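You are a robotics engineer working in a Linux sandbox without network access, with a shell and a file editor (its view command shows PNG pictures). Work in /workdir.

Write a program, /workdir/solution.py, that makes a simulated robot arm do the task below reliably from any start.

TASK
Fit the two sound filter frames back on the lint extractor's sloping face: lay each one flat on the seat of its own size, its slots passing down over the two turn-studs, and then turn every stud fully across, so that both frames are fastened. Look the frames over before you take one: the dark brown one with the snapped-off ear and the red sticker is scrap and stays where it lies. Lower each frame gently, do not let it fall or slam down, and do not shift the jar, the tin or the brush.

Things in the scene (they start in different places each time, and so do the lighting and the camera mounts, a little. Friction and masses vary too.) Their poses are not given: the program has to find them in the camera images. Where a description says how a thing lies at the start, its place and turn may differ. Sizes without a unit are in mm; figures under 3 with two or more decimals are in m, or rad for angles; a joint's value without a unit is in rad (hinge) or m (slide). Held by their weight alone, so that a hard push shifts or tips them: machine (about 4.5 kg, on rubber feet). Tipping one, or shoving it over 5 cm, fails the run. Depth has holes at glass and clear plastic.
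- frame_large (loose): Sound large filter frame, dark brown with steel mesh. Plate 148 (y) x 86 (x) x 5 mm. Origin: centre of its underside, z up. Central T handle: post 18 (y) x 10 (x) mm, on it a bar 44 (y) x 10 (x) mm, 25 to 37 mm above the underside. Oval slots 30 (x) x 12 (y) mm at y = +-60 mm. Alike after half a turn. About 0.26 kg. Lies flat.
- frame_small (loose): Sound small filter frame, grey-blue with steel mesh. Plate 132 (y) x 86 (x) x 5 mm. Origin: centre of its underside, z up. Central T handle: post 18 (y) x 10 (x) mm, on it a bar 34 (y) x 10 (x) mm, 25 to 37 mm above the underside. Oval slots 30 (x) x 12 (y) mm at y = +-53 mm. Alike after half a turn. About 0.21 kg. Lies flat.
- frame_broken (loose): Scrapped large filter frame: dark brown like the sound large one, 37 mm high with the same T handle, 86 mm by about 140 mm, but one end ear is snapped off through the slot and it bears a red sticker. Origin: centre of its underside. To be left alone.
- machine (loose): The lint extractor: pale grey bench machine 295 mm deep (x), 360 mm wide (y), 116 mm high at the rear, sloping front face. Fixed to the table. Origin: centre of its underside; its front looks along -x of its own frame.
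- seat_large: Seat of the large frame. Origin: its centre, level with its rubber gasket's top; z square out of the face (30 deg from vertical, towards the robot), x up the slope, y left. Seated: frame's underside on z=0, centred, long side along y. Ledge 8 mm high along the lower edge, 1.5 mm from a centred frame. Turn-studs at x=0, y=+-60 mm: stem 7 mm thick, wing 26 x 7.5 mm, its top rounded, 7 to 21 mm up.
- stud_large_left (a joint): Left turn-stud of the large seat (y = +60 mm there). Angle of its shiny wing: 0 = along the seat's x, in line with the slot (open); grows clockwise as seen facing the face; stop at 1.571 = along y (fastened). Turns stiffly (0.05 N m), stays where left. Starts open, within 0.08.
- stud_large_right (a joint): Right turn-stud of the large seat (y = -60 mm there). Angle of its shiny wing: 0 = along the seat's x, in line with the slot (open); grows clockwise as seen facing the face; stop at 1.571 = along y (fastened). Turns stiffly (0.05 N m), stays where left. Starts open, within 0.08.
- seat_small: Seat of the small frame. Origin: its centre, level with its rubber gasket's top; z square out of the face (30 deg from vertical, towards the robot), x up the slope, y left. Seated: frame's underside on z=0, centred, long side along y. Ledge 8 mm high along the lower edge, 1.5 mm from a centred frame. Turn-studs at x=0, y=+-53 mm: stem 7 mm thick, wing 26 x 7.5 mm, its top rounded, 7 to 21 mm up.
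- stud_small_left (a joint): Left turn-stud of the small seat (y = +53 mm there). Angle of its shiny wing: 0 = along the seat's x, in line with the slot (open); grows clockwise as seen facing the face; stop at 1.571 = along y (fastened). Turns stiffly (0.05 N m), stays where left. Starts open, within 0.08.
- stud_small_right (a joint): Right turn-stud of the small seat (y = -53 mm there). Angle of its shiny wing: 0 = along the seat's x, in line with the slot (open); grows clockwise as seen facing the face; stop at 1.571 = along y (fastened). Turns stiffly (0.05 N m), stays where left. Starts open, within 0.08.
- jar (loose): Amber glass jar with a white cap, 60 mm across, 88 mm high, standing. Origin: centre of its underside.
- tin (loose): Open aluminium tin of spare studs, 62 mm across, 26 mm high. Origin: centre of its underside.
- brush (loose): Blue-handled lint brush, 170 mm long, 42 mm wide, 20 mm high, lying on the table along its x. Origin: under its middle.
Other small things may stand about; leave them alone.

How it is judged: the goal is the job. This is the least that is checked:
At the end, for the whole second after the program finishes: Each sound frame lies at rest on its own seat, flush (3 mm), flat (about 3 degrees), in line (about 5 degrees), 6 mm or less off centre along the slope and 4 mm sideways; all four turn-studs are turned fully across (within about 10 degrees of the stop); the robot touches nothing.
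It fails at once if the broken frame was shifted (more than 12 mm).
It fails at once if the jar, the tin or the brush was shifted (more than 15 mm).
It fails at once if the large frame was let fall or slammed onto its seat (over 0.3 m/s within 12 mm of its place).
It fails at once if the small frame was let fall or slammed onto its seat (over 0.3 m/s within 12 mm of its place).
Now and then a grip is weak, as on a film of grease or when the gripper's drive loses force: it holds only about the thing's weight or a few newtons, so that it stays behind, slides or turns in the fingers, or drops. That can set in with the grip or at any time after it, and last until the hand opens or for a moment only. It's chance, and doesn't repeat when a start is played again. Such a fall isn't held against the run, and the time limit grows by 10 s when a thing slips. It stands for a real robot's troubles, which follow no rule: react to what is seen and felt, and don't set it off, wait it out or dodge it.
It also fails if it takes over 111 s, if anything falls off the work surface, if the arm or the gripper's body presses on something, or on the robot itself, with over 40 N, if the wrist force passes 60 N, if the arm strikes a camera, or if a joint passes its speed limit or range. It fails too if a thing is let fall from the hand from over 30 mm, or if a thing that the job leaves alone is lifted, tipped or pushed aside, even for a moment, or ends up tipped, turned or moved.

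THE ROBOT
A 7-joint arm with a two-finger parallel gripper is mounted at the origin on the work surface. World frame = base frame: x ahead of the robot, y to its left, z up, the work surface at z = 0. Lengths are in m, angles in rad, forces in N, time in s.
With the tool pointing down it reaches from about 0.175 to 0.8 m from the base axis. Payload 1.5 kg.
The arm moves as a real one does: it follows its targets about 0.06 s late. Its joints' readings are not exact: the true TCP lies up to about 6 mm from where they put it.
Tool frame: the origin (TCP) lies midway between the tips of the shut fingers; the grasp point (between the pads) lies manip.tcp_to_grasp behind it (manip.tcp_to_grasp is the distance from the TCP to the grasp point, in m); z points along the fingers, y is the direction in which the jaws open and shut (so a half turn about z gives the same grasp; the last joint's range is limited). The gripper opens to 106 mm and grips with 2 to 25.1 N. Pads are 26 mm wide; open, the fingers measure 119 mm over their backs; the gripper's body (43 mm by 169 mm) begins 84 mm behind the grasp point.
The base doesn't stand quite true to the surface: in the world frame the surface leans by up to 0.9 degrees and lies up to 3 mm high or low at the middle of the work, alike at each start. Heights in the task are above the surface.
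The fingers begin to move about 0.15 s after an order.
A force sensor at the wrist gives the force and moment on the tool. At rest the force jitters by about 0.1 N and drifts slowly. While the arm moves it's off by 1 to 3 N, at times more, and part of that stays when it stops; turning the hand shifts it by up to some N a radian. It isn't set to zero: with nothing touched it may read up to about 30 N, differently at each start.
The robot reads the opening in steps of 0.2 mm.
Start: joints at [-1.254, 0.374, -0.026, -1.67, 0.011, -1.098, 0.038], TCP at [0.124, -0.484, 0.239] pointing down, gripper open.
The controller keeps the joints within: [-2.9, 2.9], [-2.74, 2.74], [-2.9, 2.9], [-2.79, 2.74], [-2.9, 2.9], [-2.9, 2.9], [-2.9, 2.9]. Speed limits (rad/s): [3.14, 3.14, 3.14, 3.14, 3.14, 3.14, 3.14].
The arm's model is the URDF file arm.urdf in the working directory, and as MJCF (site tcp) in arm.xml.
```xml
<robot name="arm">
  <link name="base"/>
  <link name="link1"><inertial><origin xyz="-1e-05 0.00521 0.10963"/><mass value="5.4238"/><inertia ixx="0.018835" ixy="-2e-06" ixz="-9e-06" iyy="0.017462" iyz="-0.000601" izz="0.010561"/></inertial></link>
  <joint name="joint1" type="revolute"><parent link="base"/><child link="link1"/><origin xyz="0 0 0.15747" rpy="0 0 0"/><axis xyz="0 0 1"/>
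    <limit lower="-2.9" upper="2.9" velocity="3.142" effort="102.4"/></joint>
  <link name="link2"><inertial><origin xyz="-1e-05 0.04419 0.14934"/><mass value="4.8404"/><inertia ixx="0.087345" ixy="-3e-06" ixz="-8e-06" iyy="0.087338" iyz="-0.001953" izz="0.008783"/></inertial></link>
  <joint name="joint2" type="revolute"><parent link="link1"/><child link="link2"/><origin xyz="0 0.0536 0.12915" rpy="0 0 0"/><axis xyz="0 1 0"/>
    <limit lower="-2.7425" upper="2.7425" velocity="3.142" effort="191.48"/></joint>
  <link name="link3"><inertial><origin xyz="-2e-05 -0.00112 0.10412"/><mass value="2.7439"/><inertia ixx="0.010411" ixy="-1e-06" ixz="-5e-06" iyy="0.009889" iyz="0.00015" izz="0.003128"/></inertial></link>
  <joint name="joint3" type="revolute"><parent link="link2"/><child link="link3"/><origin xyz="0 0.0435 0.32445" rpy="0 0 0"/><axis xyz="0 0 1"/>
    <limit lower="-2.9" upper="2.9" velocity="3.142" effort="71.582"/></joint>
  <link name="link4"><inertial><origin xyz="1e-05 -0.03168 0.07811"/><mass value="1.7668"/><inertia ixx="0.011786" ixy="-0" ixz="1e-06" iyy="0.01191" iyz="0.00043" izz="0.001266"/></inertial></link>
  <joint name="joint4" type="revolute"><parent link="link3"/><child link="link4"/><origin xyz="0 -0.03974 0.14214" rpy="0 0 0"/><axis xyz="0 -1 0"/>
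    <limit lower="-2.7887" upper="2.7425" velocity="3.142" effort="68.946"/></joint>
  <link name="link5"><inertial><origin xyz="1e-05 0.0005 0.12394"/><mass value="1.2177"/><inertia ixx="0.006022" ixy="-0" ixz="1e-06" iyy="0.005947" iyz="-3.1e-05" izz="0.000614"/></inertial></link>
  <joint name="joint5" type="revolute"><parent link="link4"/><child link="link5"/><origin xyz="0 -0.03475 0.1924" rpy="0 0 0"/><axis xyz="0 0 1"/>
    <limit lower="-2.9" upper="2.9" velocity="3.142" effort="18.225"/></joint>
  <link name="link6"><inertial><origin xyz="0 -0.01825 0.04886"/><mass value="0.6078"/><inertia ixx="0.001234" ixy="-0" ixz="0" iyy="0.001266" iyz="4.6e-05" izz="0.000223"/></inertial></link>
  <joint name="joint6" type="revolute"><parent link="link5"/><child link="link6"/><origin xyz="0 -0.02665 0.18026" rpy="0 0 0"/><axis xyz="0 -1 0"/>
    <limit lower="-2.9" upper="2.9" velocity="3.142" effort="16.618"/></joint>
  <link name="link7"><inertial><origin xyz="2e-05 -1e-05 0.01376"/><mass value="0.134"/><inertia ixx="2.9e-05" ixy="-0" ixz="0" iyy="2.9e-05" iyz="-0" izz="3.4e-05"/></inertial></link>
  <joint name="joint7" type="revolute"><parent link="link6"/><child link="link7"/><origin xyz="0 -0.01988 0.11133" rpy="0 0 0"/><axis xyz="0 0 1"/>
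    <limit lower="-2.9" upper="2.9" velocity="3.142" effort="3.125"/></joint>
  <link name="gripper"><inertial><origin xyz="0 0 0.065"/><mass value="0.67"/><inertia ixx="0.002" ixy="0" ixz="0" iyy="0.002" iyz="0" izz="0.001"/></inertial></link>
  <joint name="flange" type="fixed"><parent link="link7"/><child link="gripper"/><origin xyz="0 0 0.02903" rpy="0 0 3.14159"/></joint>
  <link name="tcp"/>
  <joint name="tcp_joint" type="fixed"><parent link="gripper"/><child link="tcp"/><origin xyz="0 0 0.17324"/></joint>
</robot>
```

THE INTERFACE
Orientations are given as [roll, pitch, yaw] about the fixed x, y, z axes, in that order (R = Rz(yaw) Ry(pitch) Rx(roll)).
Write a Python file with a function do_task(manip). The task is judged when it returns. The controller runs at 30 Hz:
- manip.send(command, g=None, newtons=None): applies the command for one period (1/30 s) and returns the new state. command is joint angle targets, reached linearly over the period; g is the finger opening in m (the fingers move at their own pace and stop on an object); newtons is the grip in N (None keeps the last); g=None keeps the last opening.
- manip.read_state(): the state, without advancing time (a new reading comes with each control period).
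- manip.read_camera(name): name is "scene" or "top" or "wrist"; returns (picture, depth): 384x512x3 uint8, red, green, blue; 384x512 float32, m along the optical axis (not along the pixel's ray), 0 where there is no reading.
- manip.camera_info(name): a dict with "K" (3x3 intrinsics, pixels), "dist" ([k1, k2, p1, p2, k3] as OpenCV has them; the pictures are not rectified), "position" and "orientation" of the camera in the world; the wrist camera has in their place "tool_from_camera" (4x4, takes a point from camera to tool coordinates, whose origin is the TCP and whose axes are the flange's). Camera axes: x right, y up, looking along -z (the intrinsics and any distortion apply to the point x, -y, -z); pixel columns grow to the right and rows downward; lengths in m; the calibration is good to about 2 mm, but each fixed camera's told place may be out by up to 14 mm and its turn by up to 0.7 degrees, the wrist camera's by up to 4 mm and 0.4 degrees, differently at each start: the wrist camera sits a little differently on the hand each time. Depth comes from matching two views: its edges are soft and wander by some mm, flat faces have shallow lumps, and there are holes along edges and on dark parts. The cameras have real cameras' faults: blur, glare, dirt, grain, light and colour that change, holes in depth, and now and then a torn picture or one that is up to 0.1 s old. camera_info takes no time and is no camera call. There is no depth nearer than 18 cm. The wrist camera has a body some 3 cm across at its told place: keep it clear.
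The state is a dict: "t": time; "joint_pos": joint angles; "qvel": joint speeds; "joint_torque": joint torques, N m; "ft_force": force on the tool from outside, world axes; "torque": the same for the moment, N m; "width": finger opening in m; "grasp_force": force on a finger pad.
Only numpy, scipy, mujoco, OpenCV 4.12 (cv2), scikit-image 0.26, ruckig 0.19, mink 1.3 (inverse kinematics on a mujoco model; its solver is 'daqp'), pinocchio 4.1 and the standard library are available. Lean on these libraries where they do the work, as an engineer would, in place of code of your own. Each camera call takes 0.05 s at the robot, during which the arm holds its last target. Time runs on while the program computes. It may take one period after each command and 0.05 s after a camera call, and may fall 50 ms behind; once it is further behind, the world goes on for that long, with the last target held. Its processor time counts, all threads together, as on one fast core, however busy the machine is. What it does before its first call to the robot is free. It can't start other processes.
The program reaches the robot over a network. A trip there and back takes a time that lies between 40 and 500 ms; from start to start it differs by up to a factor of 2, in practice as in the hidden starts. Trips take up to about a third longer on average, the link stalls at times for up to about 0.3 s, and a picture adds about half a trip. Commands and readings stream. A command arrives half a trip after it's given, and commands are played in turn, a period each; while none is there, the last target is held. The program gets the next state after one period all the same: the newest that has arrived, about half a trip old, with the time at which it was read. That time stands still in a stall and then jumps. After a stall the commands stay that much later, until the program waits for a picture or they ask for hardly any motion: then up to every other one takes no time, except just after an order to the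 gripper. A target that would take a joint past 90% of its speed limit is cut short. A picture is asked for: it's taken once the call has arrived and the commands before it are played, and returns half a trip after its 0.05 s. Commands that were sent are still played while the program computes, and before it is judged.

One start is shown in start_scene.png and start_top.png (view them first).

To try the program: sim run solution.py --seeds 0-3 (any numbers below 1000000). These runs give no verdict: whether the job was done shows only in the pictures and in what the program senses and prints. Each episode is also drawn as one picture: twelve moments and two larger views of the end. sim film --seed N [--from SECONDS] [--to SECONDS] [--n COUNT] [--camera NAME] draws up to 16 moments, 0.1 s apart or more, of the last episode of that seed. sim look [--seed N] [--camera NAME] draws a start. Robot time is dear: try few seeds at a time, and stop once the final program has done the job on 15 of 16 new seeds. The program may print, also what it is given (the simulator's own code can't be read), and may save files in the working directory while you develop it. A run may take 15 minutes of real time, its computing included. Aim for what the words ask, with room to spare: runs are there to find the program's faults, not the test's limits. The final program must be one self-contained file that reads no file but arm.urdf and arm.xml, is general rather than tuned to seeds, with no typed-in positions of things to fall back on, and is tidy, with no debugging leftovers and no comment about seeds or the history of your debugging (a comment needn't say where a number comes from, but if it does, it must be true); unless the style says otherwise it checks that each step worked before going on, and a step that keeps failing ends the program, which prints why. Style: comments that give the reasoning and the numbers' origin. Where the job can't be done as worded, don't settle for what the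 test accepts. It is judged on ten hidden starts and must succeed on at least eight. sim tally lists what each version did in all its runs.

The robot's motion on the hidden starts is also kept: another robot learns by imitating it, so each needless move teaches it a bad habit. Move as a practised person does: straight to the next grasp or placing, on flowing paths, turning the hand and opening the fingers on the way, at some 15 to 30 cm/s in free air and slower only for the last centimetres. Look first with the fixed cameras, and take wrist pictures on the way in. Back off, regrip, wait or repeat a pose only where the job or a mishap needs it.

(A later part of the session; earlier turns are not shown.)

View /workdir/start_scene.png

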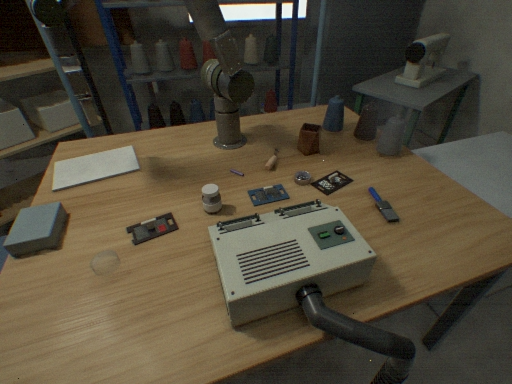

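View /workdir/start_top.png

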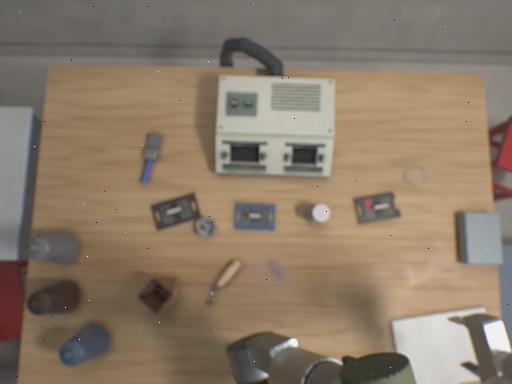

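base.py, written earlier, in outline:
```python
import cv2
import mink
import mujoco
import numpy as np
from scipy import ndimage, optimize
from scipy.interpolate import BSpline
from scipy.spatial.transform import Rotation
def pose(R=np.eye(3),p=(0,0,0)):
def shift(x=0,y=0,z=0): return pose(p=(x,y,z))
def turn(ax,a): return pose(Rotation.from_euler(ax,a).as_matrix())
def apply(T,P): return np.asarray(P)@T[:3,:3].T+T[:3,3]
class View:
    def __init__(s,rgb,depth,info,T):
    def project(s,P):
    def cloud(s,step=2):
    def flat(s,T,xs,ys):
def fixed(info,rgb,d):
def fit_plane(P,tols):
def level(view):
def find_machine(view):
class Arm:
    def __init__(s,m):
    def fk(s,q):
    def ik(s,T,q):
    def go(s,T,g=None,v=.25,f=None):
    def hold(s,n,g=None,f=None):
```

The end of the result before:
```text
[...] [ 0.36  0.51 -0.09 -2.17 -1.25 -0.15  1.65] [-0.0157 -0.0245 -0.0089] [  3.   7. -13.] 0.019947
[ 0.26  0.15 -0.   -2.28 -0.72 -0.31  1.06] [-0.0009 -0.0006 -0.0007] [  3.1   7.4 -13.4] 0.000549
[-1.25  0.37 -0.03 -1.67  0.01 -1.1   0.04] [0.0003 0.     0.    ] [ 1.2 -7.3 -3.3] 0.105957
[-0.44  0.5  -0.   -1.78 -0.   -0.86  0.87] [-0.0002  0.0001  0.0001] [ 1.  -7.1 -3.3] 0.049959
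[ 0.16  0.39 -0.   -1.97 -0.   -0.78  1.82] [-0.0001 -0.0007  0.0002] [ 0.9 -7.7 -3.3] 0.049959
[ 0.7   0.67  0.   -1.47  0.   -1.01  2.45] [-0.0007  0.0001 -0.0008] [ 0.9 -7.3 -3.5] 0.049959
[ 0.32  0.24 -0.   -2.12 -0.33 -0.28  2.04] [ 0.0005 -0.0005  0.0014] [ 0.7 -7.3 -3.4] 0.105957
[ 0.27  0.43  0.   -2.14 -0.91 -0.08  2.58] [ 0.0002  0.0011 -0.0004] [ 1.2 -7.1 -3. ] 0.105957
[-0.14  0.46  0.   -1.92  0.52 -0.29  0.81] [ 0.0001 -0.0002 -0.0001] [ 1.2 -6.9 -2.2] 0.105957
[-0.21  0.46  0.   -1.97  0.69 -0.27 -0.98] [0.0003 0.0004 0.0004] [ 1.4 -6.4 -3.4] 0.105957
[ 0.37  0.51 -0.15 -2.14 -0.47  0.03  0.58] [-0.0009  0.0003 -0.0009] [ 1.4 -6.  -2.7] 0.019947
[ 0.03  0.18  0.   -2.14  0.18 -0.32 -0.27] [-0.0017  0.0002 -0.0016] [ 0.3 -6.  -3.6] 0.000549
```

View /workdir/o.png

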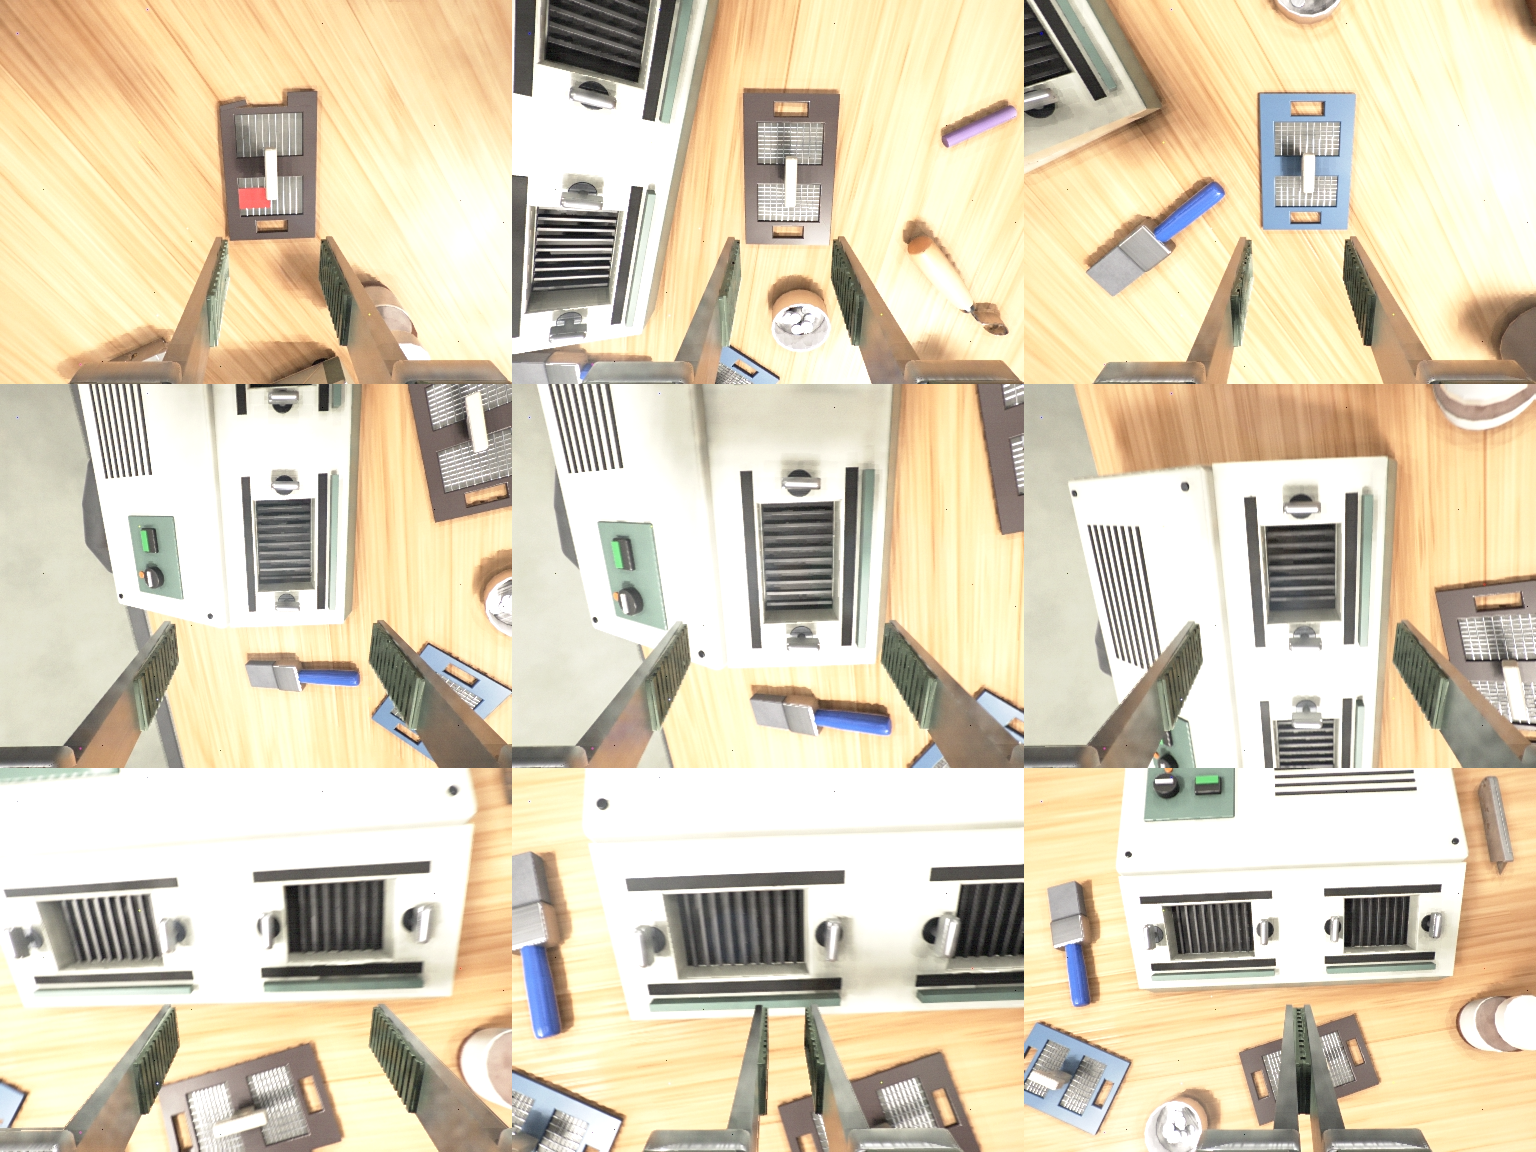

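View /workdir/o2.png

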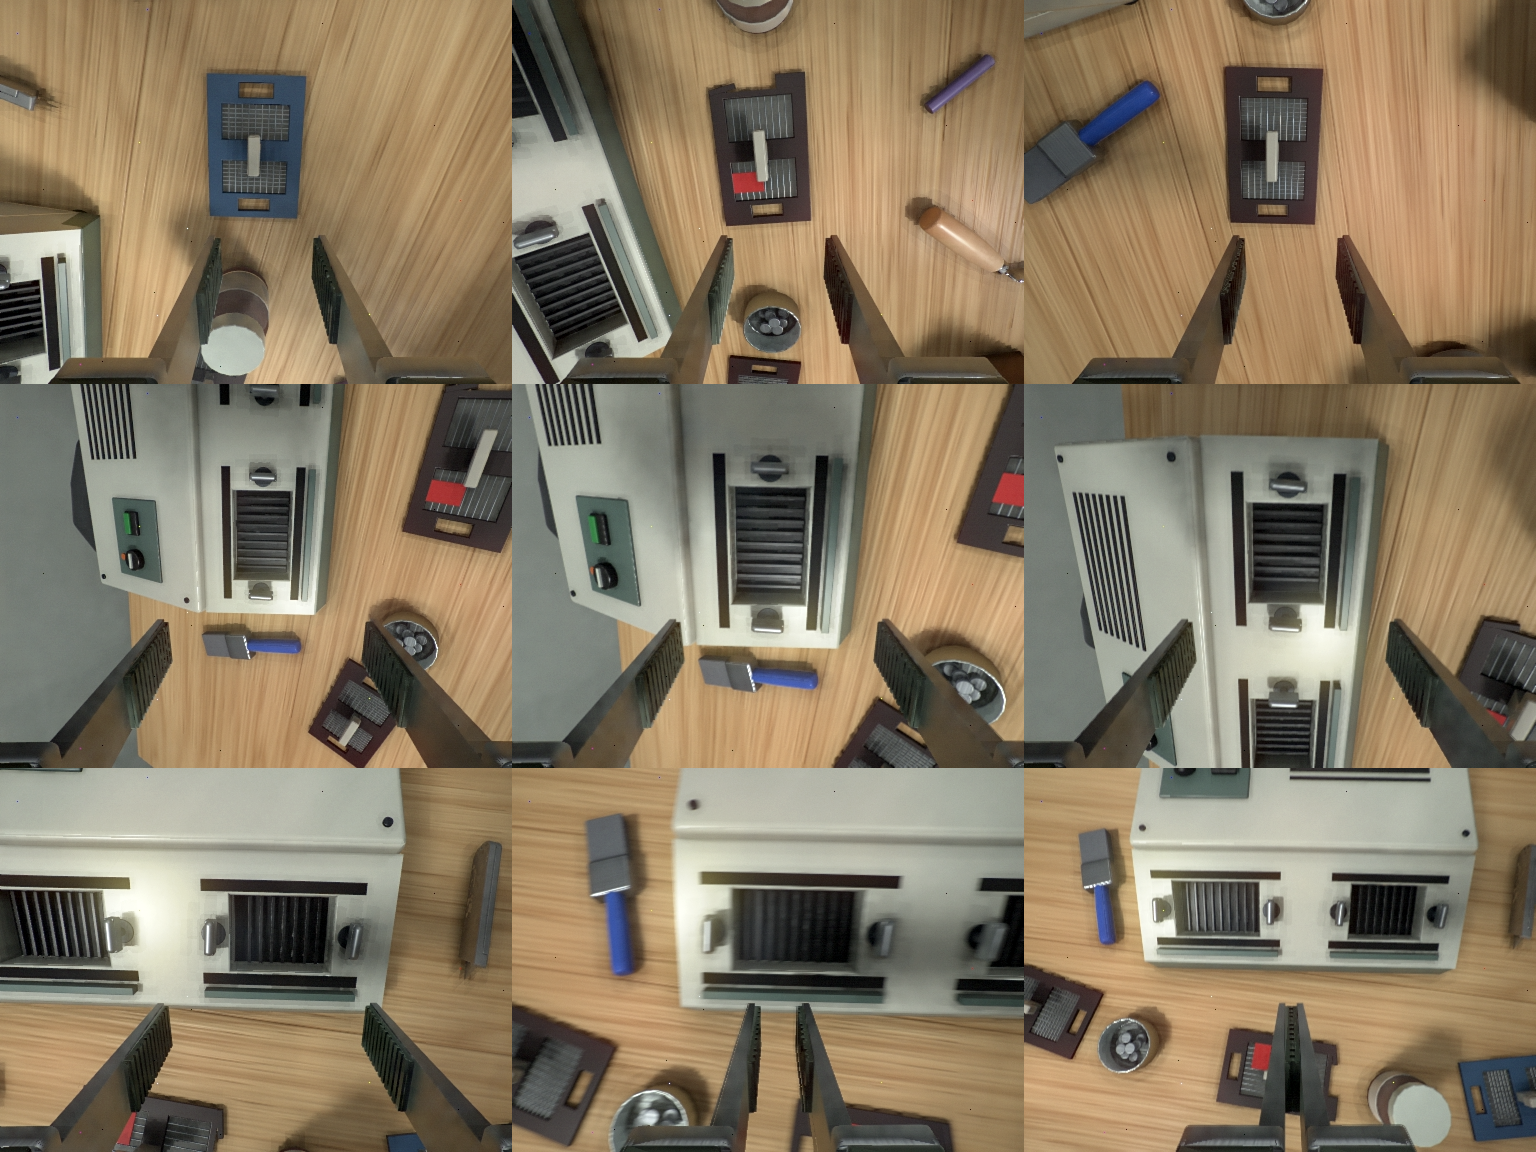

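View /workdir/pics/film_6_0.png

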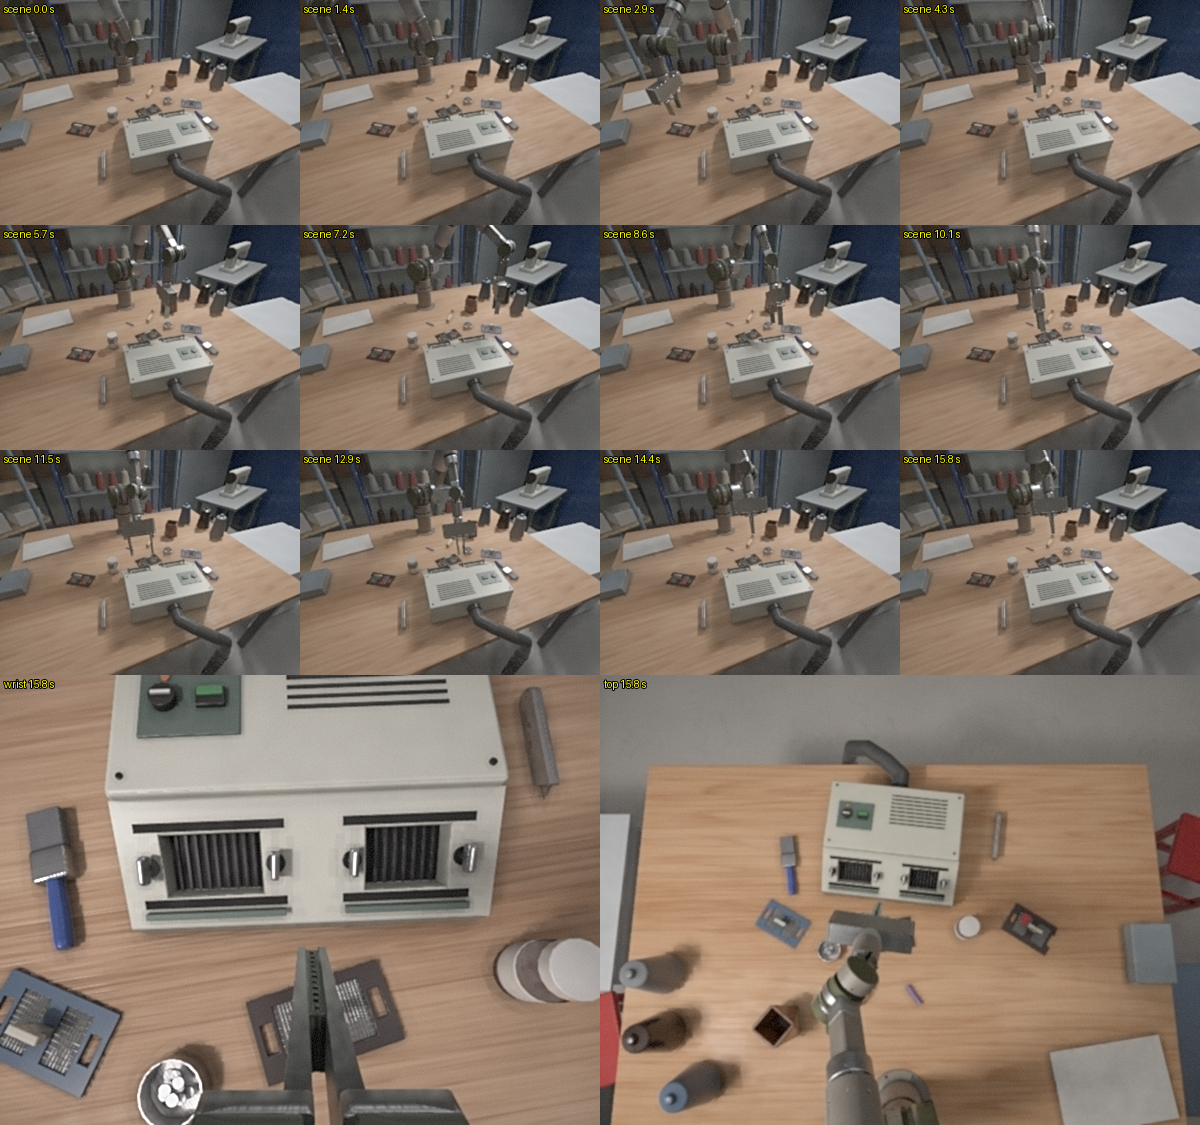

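```bash
cd /workdir; cat > v2.py <<'E'
from base import *
import pickle,glob
ims=[]
for f in sorted(glob.glob('data/p*.pkl')):
    d=pickle.load(open(f,'rb'));info,im,dp=d['wrist']
    v=View(im,dp,info,info['tool_from_camera']@CV)
    row=[]
    for s,x0 in((-1,90),(1,340)):
        c=cv2.resize(im[215:345,x0:x0+110,::-1],None,fx=4,fy=4,interpolation=cv2.INTER_CUBIC)
        c=(255*(c/255.)**.7).astype(np.uint8)
        for P in [(.013,s*.053,0),(-.013,s*.053,0),(.013,s*.0595,0),(.013,s*.053,-.04),(-.013,s*.053,-.04)]:
            u=v.project(np.array(P));cv2.circle(c,(int((u[0]-x0+.5)*4),int((u[1]-215+.5)*4)),2,(0,0,255),-1)
        row.append(c)
    ims.append(np.hstack(row))
cv2.imwrite('o.png',np.vstack([np.hstack(ims[:2]),np.hstack(ims[2:])]))
rows=[]
for f in ['data/w_3431.pkl','data/w_3158.pkl']:
    top,wi,M,log=pickle.load(open(f,'rb'))
    r=[]
    for l in log[1:4]+log[5:6]:
        im=l[1][...,::-1];dp=l[2]
        r.append(cv2.resize(im[60:300,195:345],None,fx=3,fy=3,interpolation=cv2.INTER_CUBIC))
    rows.append(np.hstack(r))
cv2.imwrite('o2.png',np.vstack(rows))
r=[]
for f in ['data/w_3431.pkl','data/w_3158.pkl']:
    top,wi,M,log=pickle.load(open(f,'rb'));rr=[]
    for l in (log[2],log[3],log[5]):
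        v=View(l[1],l[2]+(l[2]==0)*5,wi,l[3]@wi['tool_from_camera']@CV);P=v.cloud(1)
        if l is log[5]:P=apply(inv(M@shift(-.098,0,.076)@turn('y',-np.pi/6)),P)
        h=cv2.applyColorMap(np.clip((P[:,2].reshape(384,512)+.015)/.06*255,0,255).astype(np.uint8),cv2.COLORMAP_TURBO);h[l[2]==0]=0;rr.append(h)
    r.append(np.hstack(rr))
cv2.imwrite('o3.png',np.vstack(r))
E
python v2.py
```

View /workdir/o.png

View /workdir/o2.png

View /workdir/o3.png

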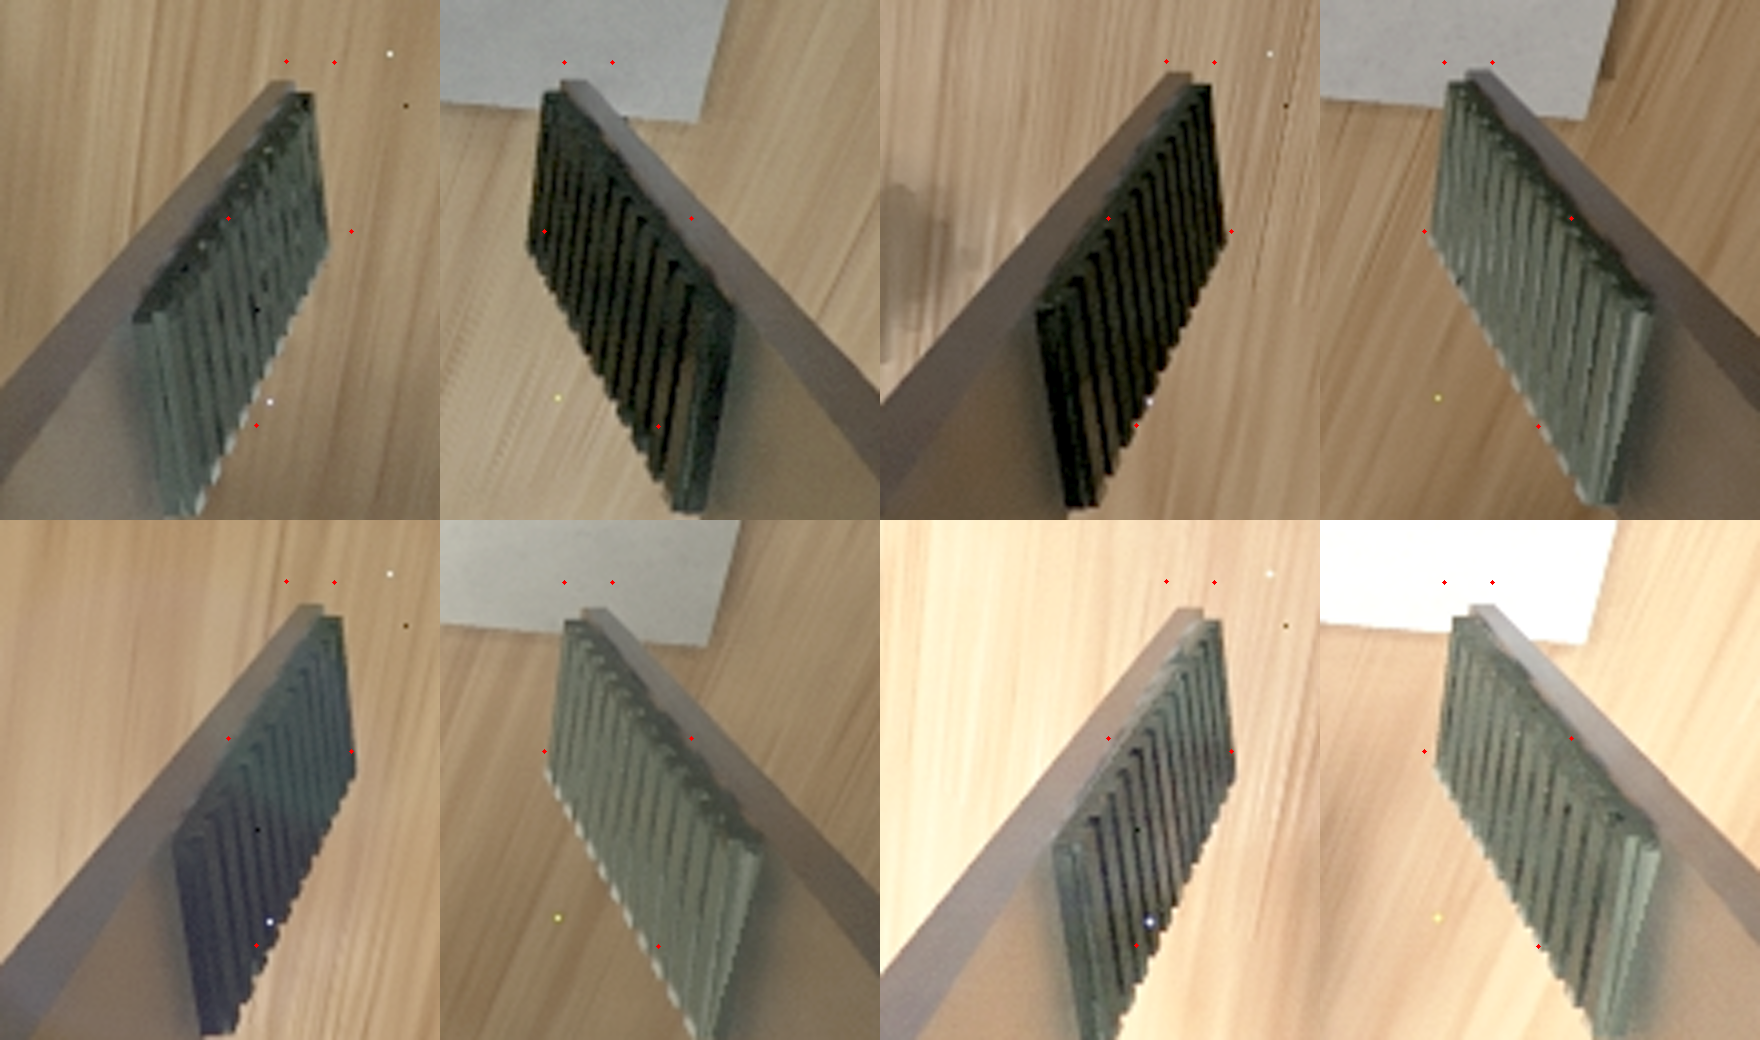

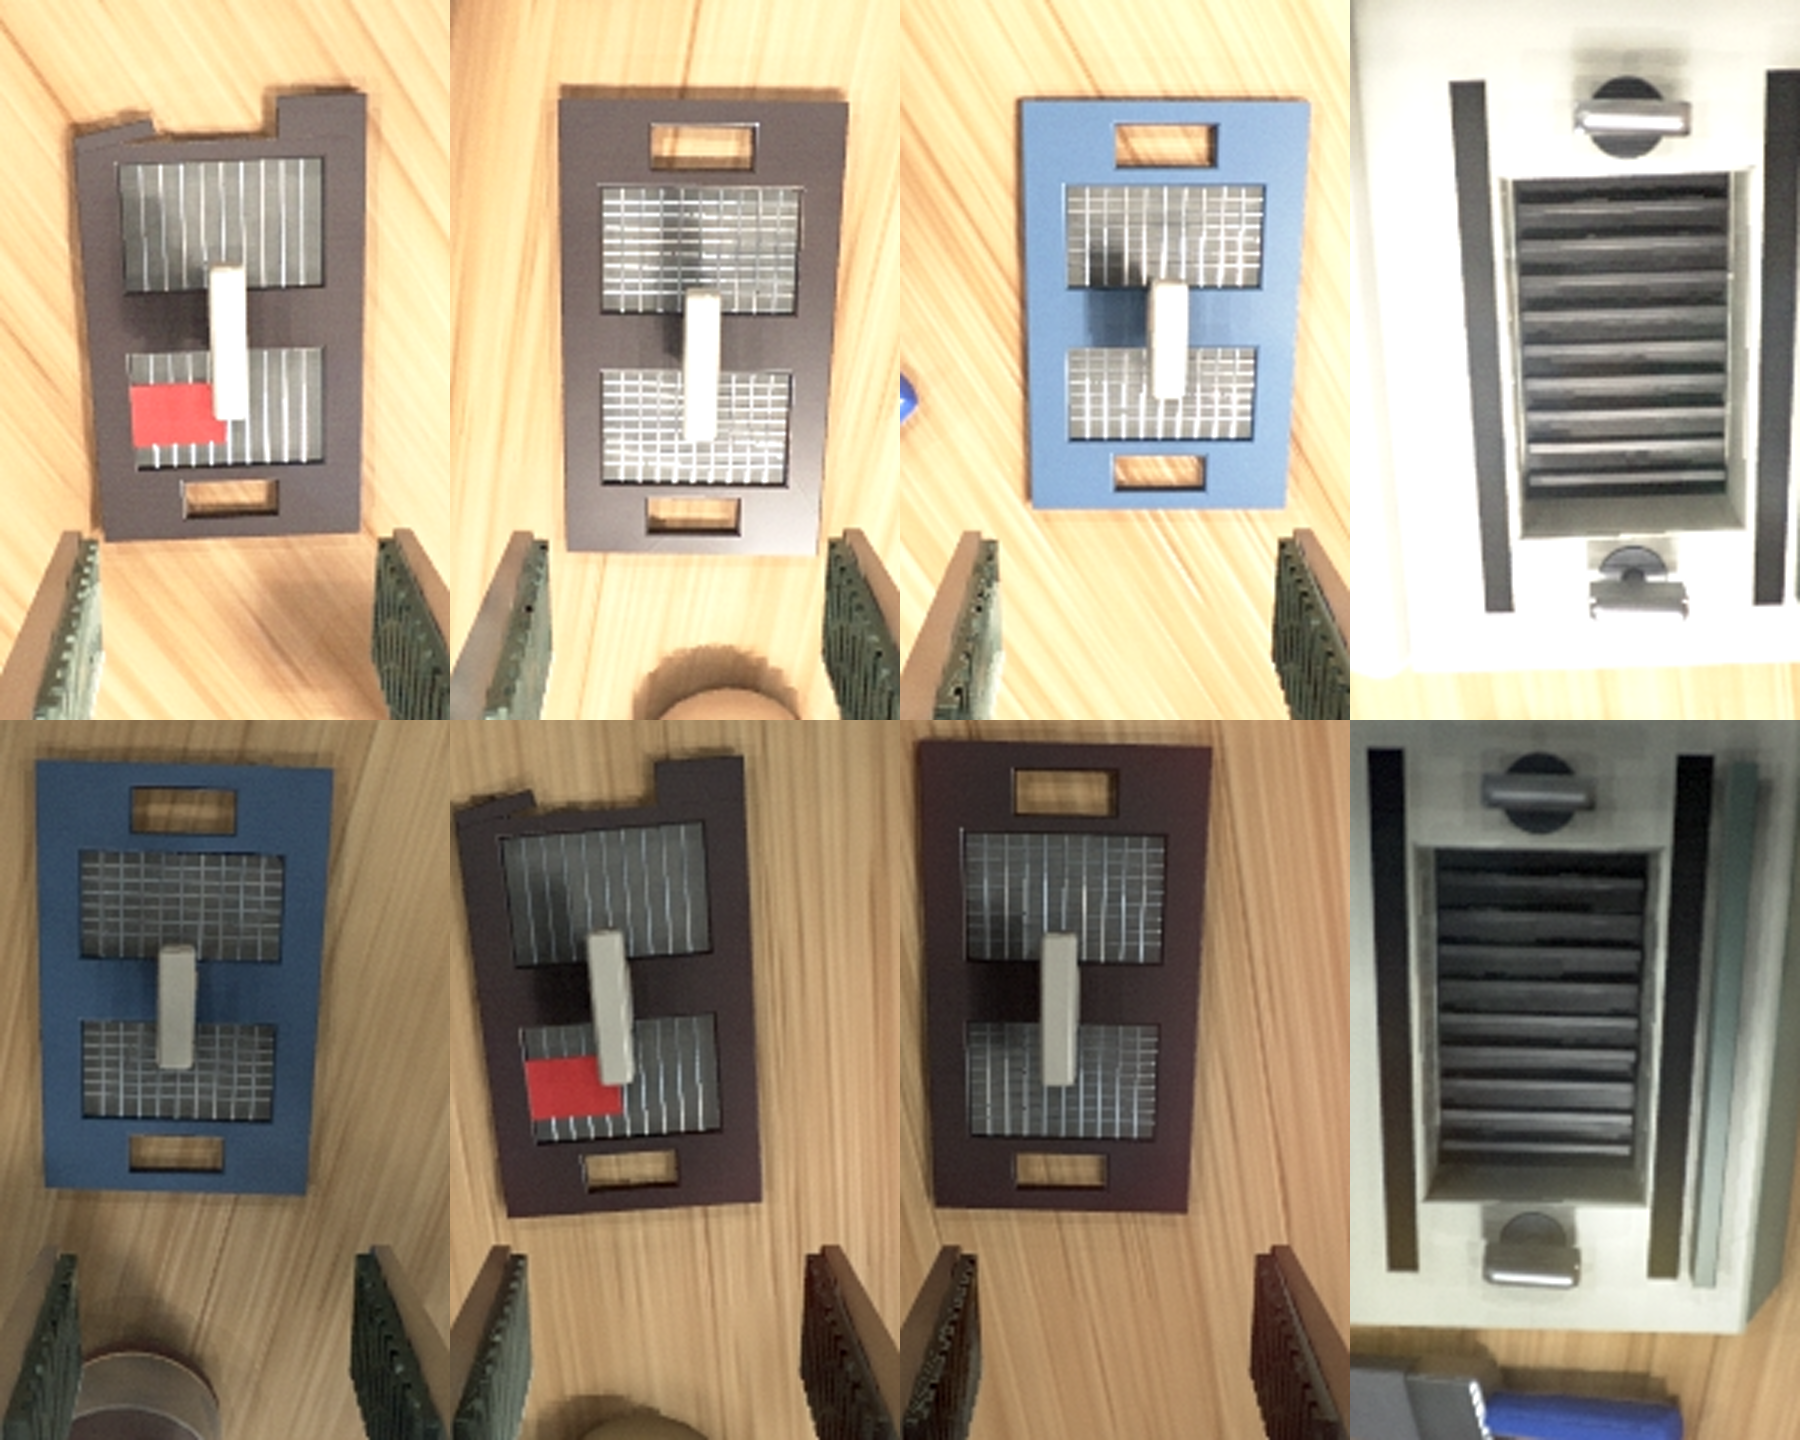

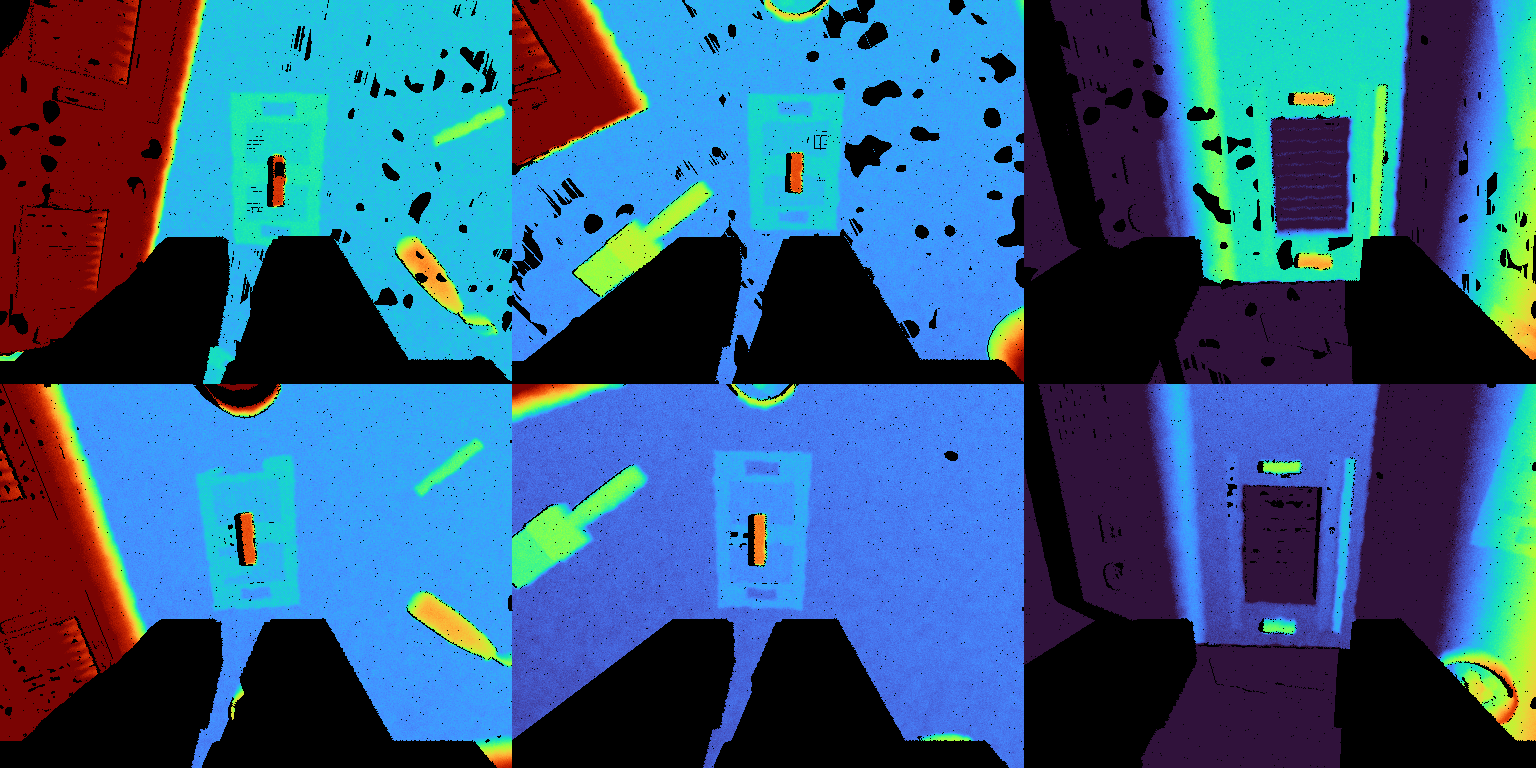

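```bash
cd /workdir; cat > v3.py <<'E'
from base import *
import pickle,glob
np.set_printoptions(precision=1,suppress=True,linewidth=200)
ims=[]
for f in ['data/w_3431.pkl','data/w_3158.pkl']:
    top,wi,M,log=pickle.load(open(f,'rb'))
    for i in (4,5,6,7,9):
        l=log[i];v=View(l[1],l[2],wi,l[3]@wi['tool_from_camera']@CV)
        F=M@shift(-.098,0,.076)@turn('y',-np.pi/6)
        P=apply(inv(F),v.cloud(1));P0=P[(abs(P[:,0])<.045)&(abs(P[:,1])<.17)]
        c=fit_plane(P0,(.01,.005,.002,.001,.001))
        n=np.array([-c[0],-c[1],1]);n/=np.linalg.norm(n)
        F=F@shift(z=c[2]+.002)@pose(Rotation.align_vectors([n],[[0,0,1]])[0].as_matrix())
        g=.00025;xs=np.arange(.08,-.08,-g);ys=np.arange(.2,-.2,-g)
        im=v.flat(F,xs,ys)
        gr=im.max(2).astype(np.float32);bg=cv2.morphologyEx(gr,cv2.MORPH_CLOSE,np.ones((61,1)))
        m=((gr<.58*bg)).astype(np.uint8);m=cv2.morphologyEx(m,cv2.MORPH_OPEN,np.ones((13,41)))
        nn,lab=cv2.connectedComponents(m);print(f,i,'slope',np.degrees(np.arccos(F[2,2])),F[:3,2]*100)
        for k in range(1,nn):
            pts=np.argwhere(lab==k).astype(np.float32);(a,b),(w,h),an=cv2.minAreaRect(pts)
            if max(w,h)*g>.1:
                p=np.array([.08-a*g,.2-b*g,0]);print('   ',p*1e3,np.array(sorted([w,h]))*g*1e3+.25,round((an+45)%90-45,2),apply(F,p)*1e3)
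        if i in(5,6,7):ims.append(cv2.resize(im[...,::-1],None,fx=.6,fy=.6))
        if i==5:
            P=apply(inv(F),v.cloud(1));k=abs(P[:,1]-.09)<.02
            print(np.array([np.median(P[k&(abs(P[:,0]-x)<.001),2]) for x in np.arange(-.06,.075,.002)])*1e3)
cv2.imwrite('o.png',np.hstack([np.vstack(ims[:3]),np.vstack(ims[3:])]))
E
python v3.py 2>&1 | grep -v Warn
```

View /workdir/o.png

```text
data/w_3431.pkl 4 slope 29.799730073294786 [-49.3   6.4  86.8]
    [20.7 92.4  0. ] [  8.  137.3] 2.09 [627.3 124.4  90.4]
    [-53.   89.6   0. ] [  8.8 138.2] 2.23 [563.7 131.1  53.7]
data/w_3431.pkl 5 slope 30.061466957260482 [-49.7   6.2  86.5]
    [23.  91.3  0. ] [  8.1 137.5] 2.09 [628.1 123.2  93.4]
    [-50.5  88.9   0. ] [  8.8 138.2] 2.05 [564.7 130.2  56.6]
[  7.5   4.2  -1.4  -0.7  -0.8  -0.8  -0.9  -2.5 -10.1 -23.5 -24.2 -23.8 -24.2 -24.2 -23.9 -23.7 -23.6 -23.8 -24.1 -24.3 -24.5 -24.3 -24.3 -24.2 -23.8 -23.8 -24.1 -24.4 -24.  -24.2 -24.1 -23.4 -23.9
 -23.7 -24.1 -24.3 -24.6 -23.9 -10.5  -2.1  -0.9  -0.7  -0.7  -0.7  -1.6  -2.1  -2.2  -2.2  -2.2  -2.3  -2.4  -2.3  -2.1  -2.2  -1.8   0.7   3.1   4.3   4.8   4.7   4.4   3.1   2.    0.9  -0.4  -1.8
  -3.2  -4. ]
data/w_3431.pkl 6 slope 30.011453634779674 [-49.7   6.   86.6]
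    [ 31.4 -91.    0. ] [  8.6 120.4] 2.19 [609.8 -58.4  95.2]
    [-42.1 -93.9   0. ] [  9.2 121. ] 2.26 [546.5 -51.9  58.4]
data/w_3431.pkl 7 slope 28.760674420796153 [-48.    3.9  87.7]
    [  77.6 -112.5    0. ] [  5.  145.2] 0.0 [648.4 -85.7 114.4]
    [ 14.3 -86.    0. ] [  7.5 120. ] 3.41 [597.  -51.3  84.8]
    [ 4.  89.7  0. ] [  5.9 119.3] 3.41 [611.1 124.1  84.7]
    [-58.4 -91.6   0. ] [  9.3 121.2] 3.3 [533.1 -47.5  49.7]
    [-68.8  92.8   0. ] [  7.  136.5] 3.22 [548.4 136.5  49.8]
data/w_3431.pkl 9 slope 29.546681863393236 [-49.    5.8  87. ]
    [ 25.9 -95.6   0. ] [  8.4 123. ] 2.22 [605.  -62.3  91.4]
    [18.9 89.1  0. ] [  8.  137.8] 2.2 [624.8 121.5  90.2]
    [-47.4 -98.9   0. ] [  9.4 123.1] 2.12 [541.5 -56.2  55.2]
    [-54.5  86.4   0. ] [  8.9 138.7] 2.11 [561.3 128.2  54. ]
data/w_3158.pkl 4 slope 29.19413548297776 [-48.5  -5.1  87.3]
    [45.  82.7  0. ] [  9.1 140.4] -0.98 [654.8 113.7  89.1]
    [-29.5  84.1   0. ] [  9.  140.2] -1.01 [590.2 105.9  52.7]
data/w_3158.pkl 5 slope 29.507367130836226 [-49.   -4.9  87. ]
    [47.2 79.9  0. ] [  9.  139.7] -1.12 [655.5 110.9  93. ]
    [-27.2  81.5   0. ] [  9.  139.4] -1.15 [591.1 103.3  56.3]
[-15.3 -11.5  -8.5  -5.1  -3.   -2.5  -2.6  -2.4  -1.8   2.2   6.3   7.2   6.6  -0.7  -1.8  -1.   -0.8  -0.8  -1.2  -2.3  -4.4 -23.7 -24.6 -24.1 -24.3 -24.1 -24.5 -24.3 -24.2 -24.4 -24.3 -24.  -24.
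 -23.4 -24.3 -23.9 -23.7 -24.4 -24.8 -23.9 -24.4 -24.3 -24.4 -24.5 -24.1 -24.  -24.2 -23.6 -23.6 -24.3 -23.8  -5.8  -1.1  -0.7  -0.6  -0.8  -1.2  -1.9  -1.9  -2.   -2.1  -1.9  -1.8  -1.8  -2.   -1.9
  -1.9  -1. ]
data/w_3158.pkl 6 slope 29.434497077323112 [-48.9  -4.7  87.1]
    [46.3 63.2  0. ] [  9.  109.4] -1.27 [657.2  94.3  92.3]
    [  42.6 -107.1    0. ] [  9.3 123.7] -1.21 [676.2 -75.   93.8]
    [-28.1  63.6   0. ] [  8.7 106.7] -1.28 [593.   85.5  55.7]
    [ -31.8 -105.6    0. ] [  8.9 123.2] -1.17 [611.8 -82.7  57.2]
data/w_3158.pkl 7 slope 29.460344763243164 [-48.9  -5.2  87.1]
    [  36.9 -105.8    0. ] [  9.2 124.5] -1.36 [671.3 -74.3  90.6]
    [-33.3  70.3   0. ] [  9.6 116. ] -1.25 [587.5  91.5  53.3]
    [ -37.3 -104.1    0. ] [  9.9 124.6] -1.31 [607.1 -81.8  54. ]
    [-42.4  72.5   0. ] [  4.1 116.3] -1.16 [579.4  92.6  48.8]
data/w_3158.pkl 9 slope 29.316686719676305 [-48.7  -5.   87.2]
    [39.6 82.9  0. ] [  7.9 140.1] -0.97 [650.  113.1  86.5]
    [  36.1 -104.     0. ] [  8.5 124.4] -1.07 [671.7 -72.5  87.8]
    [-34.4  84.5   0. ] [  8.5 139.9] -1.09 [586.  105.6  50.3]
    [ -37.9 -102.5    0. ] [  8.6 124.3] -1.09 [607.6 -80.2  51.6]
```

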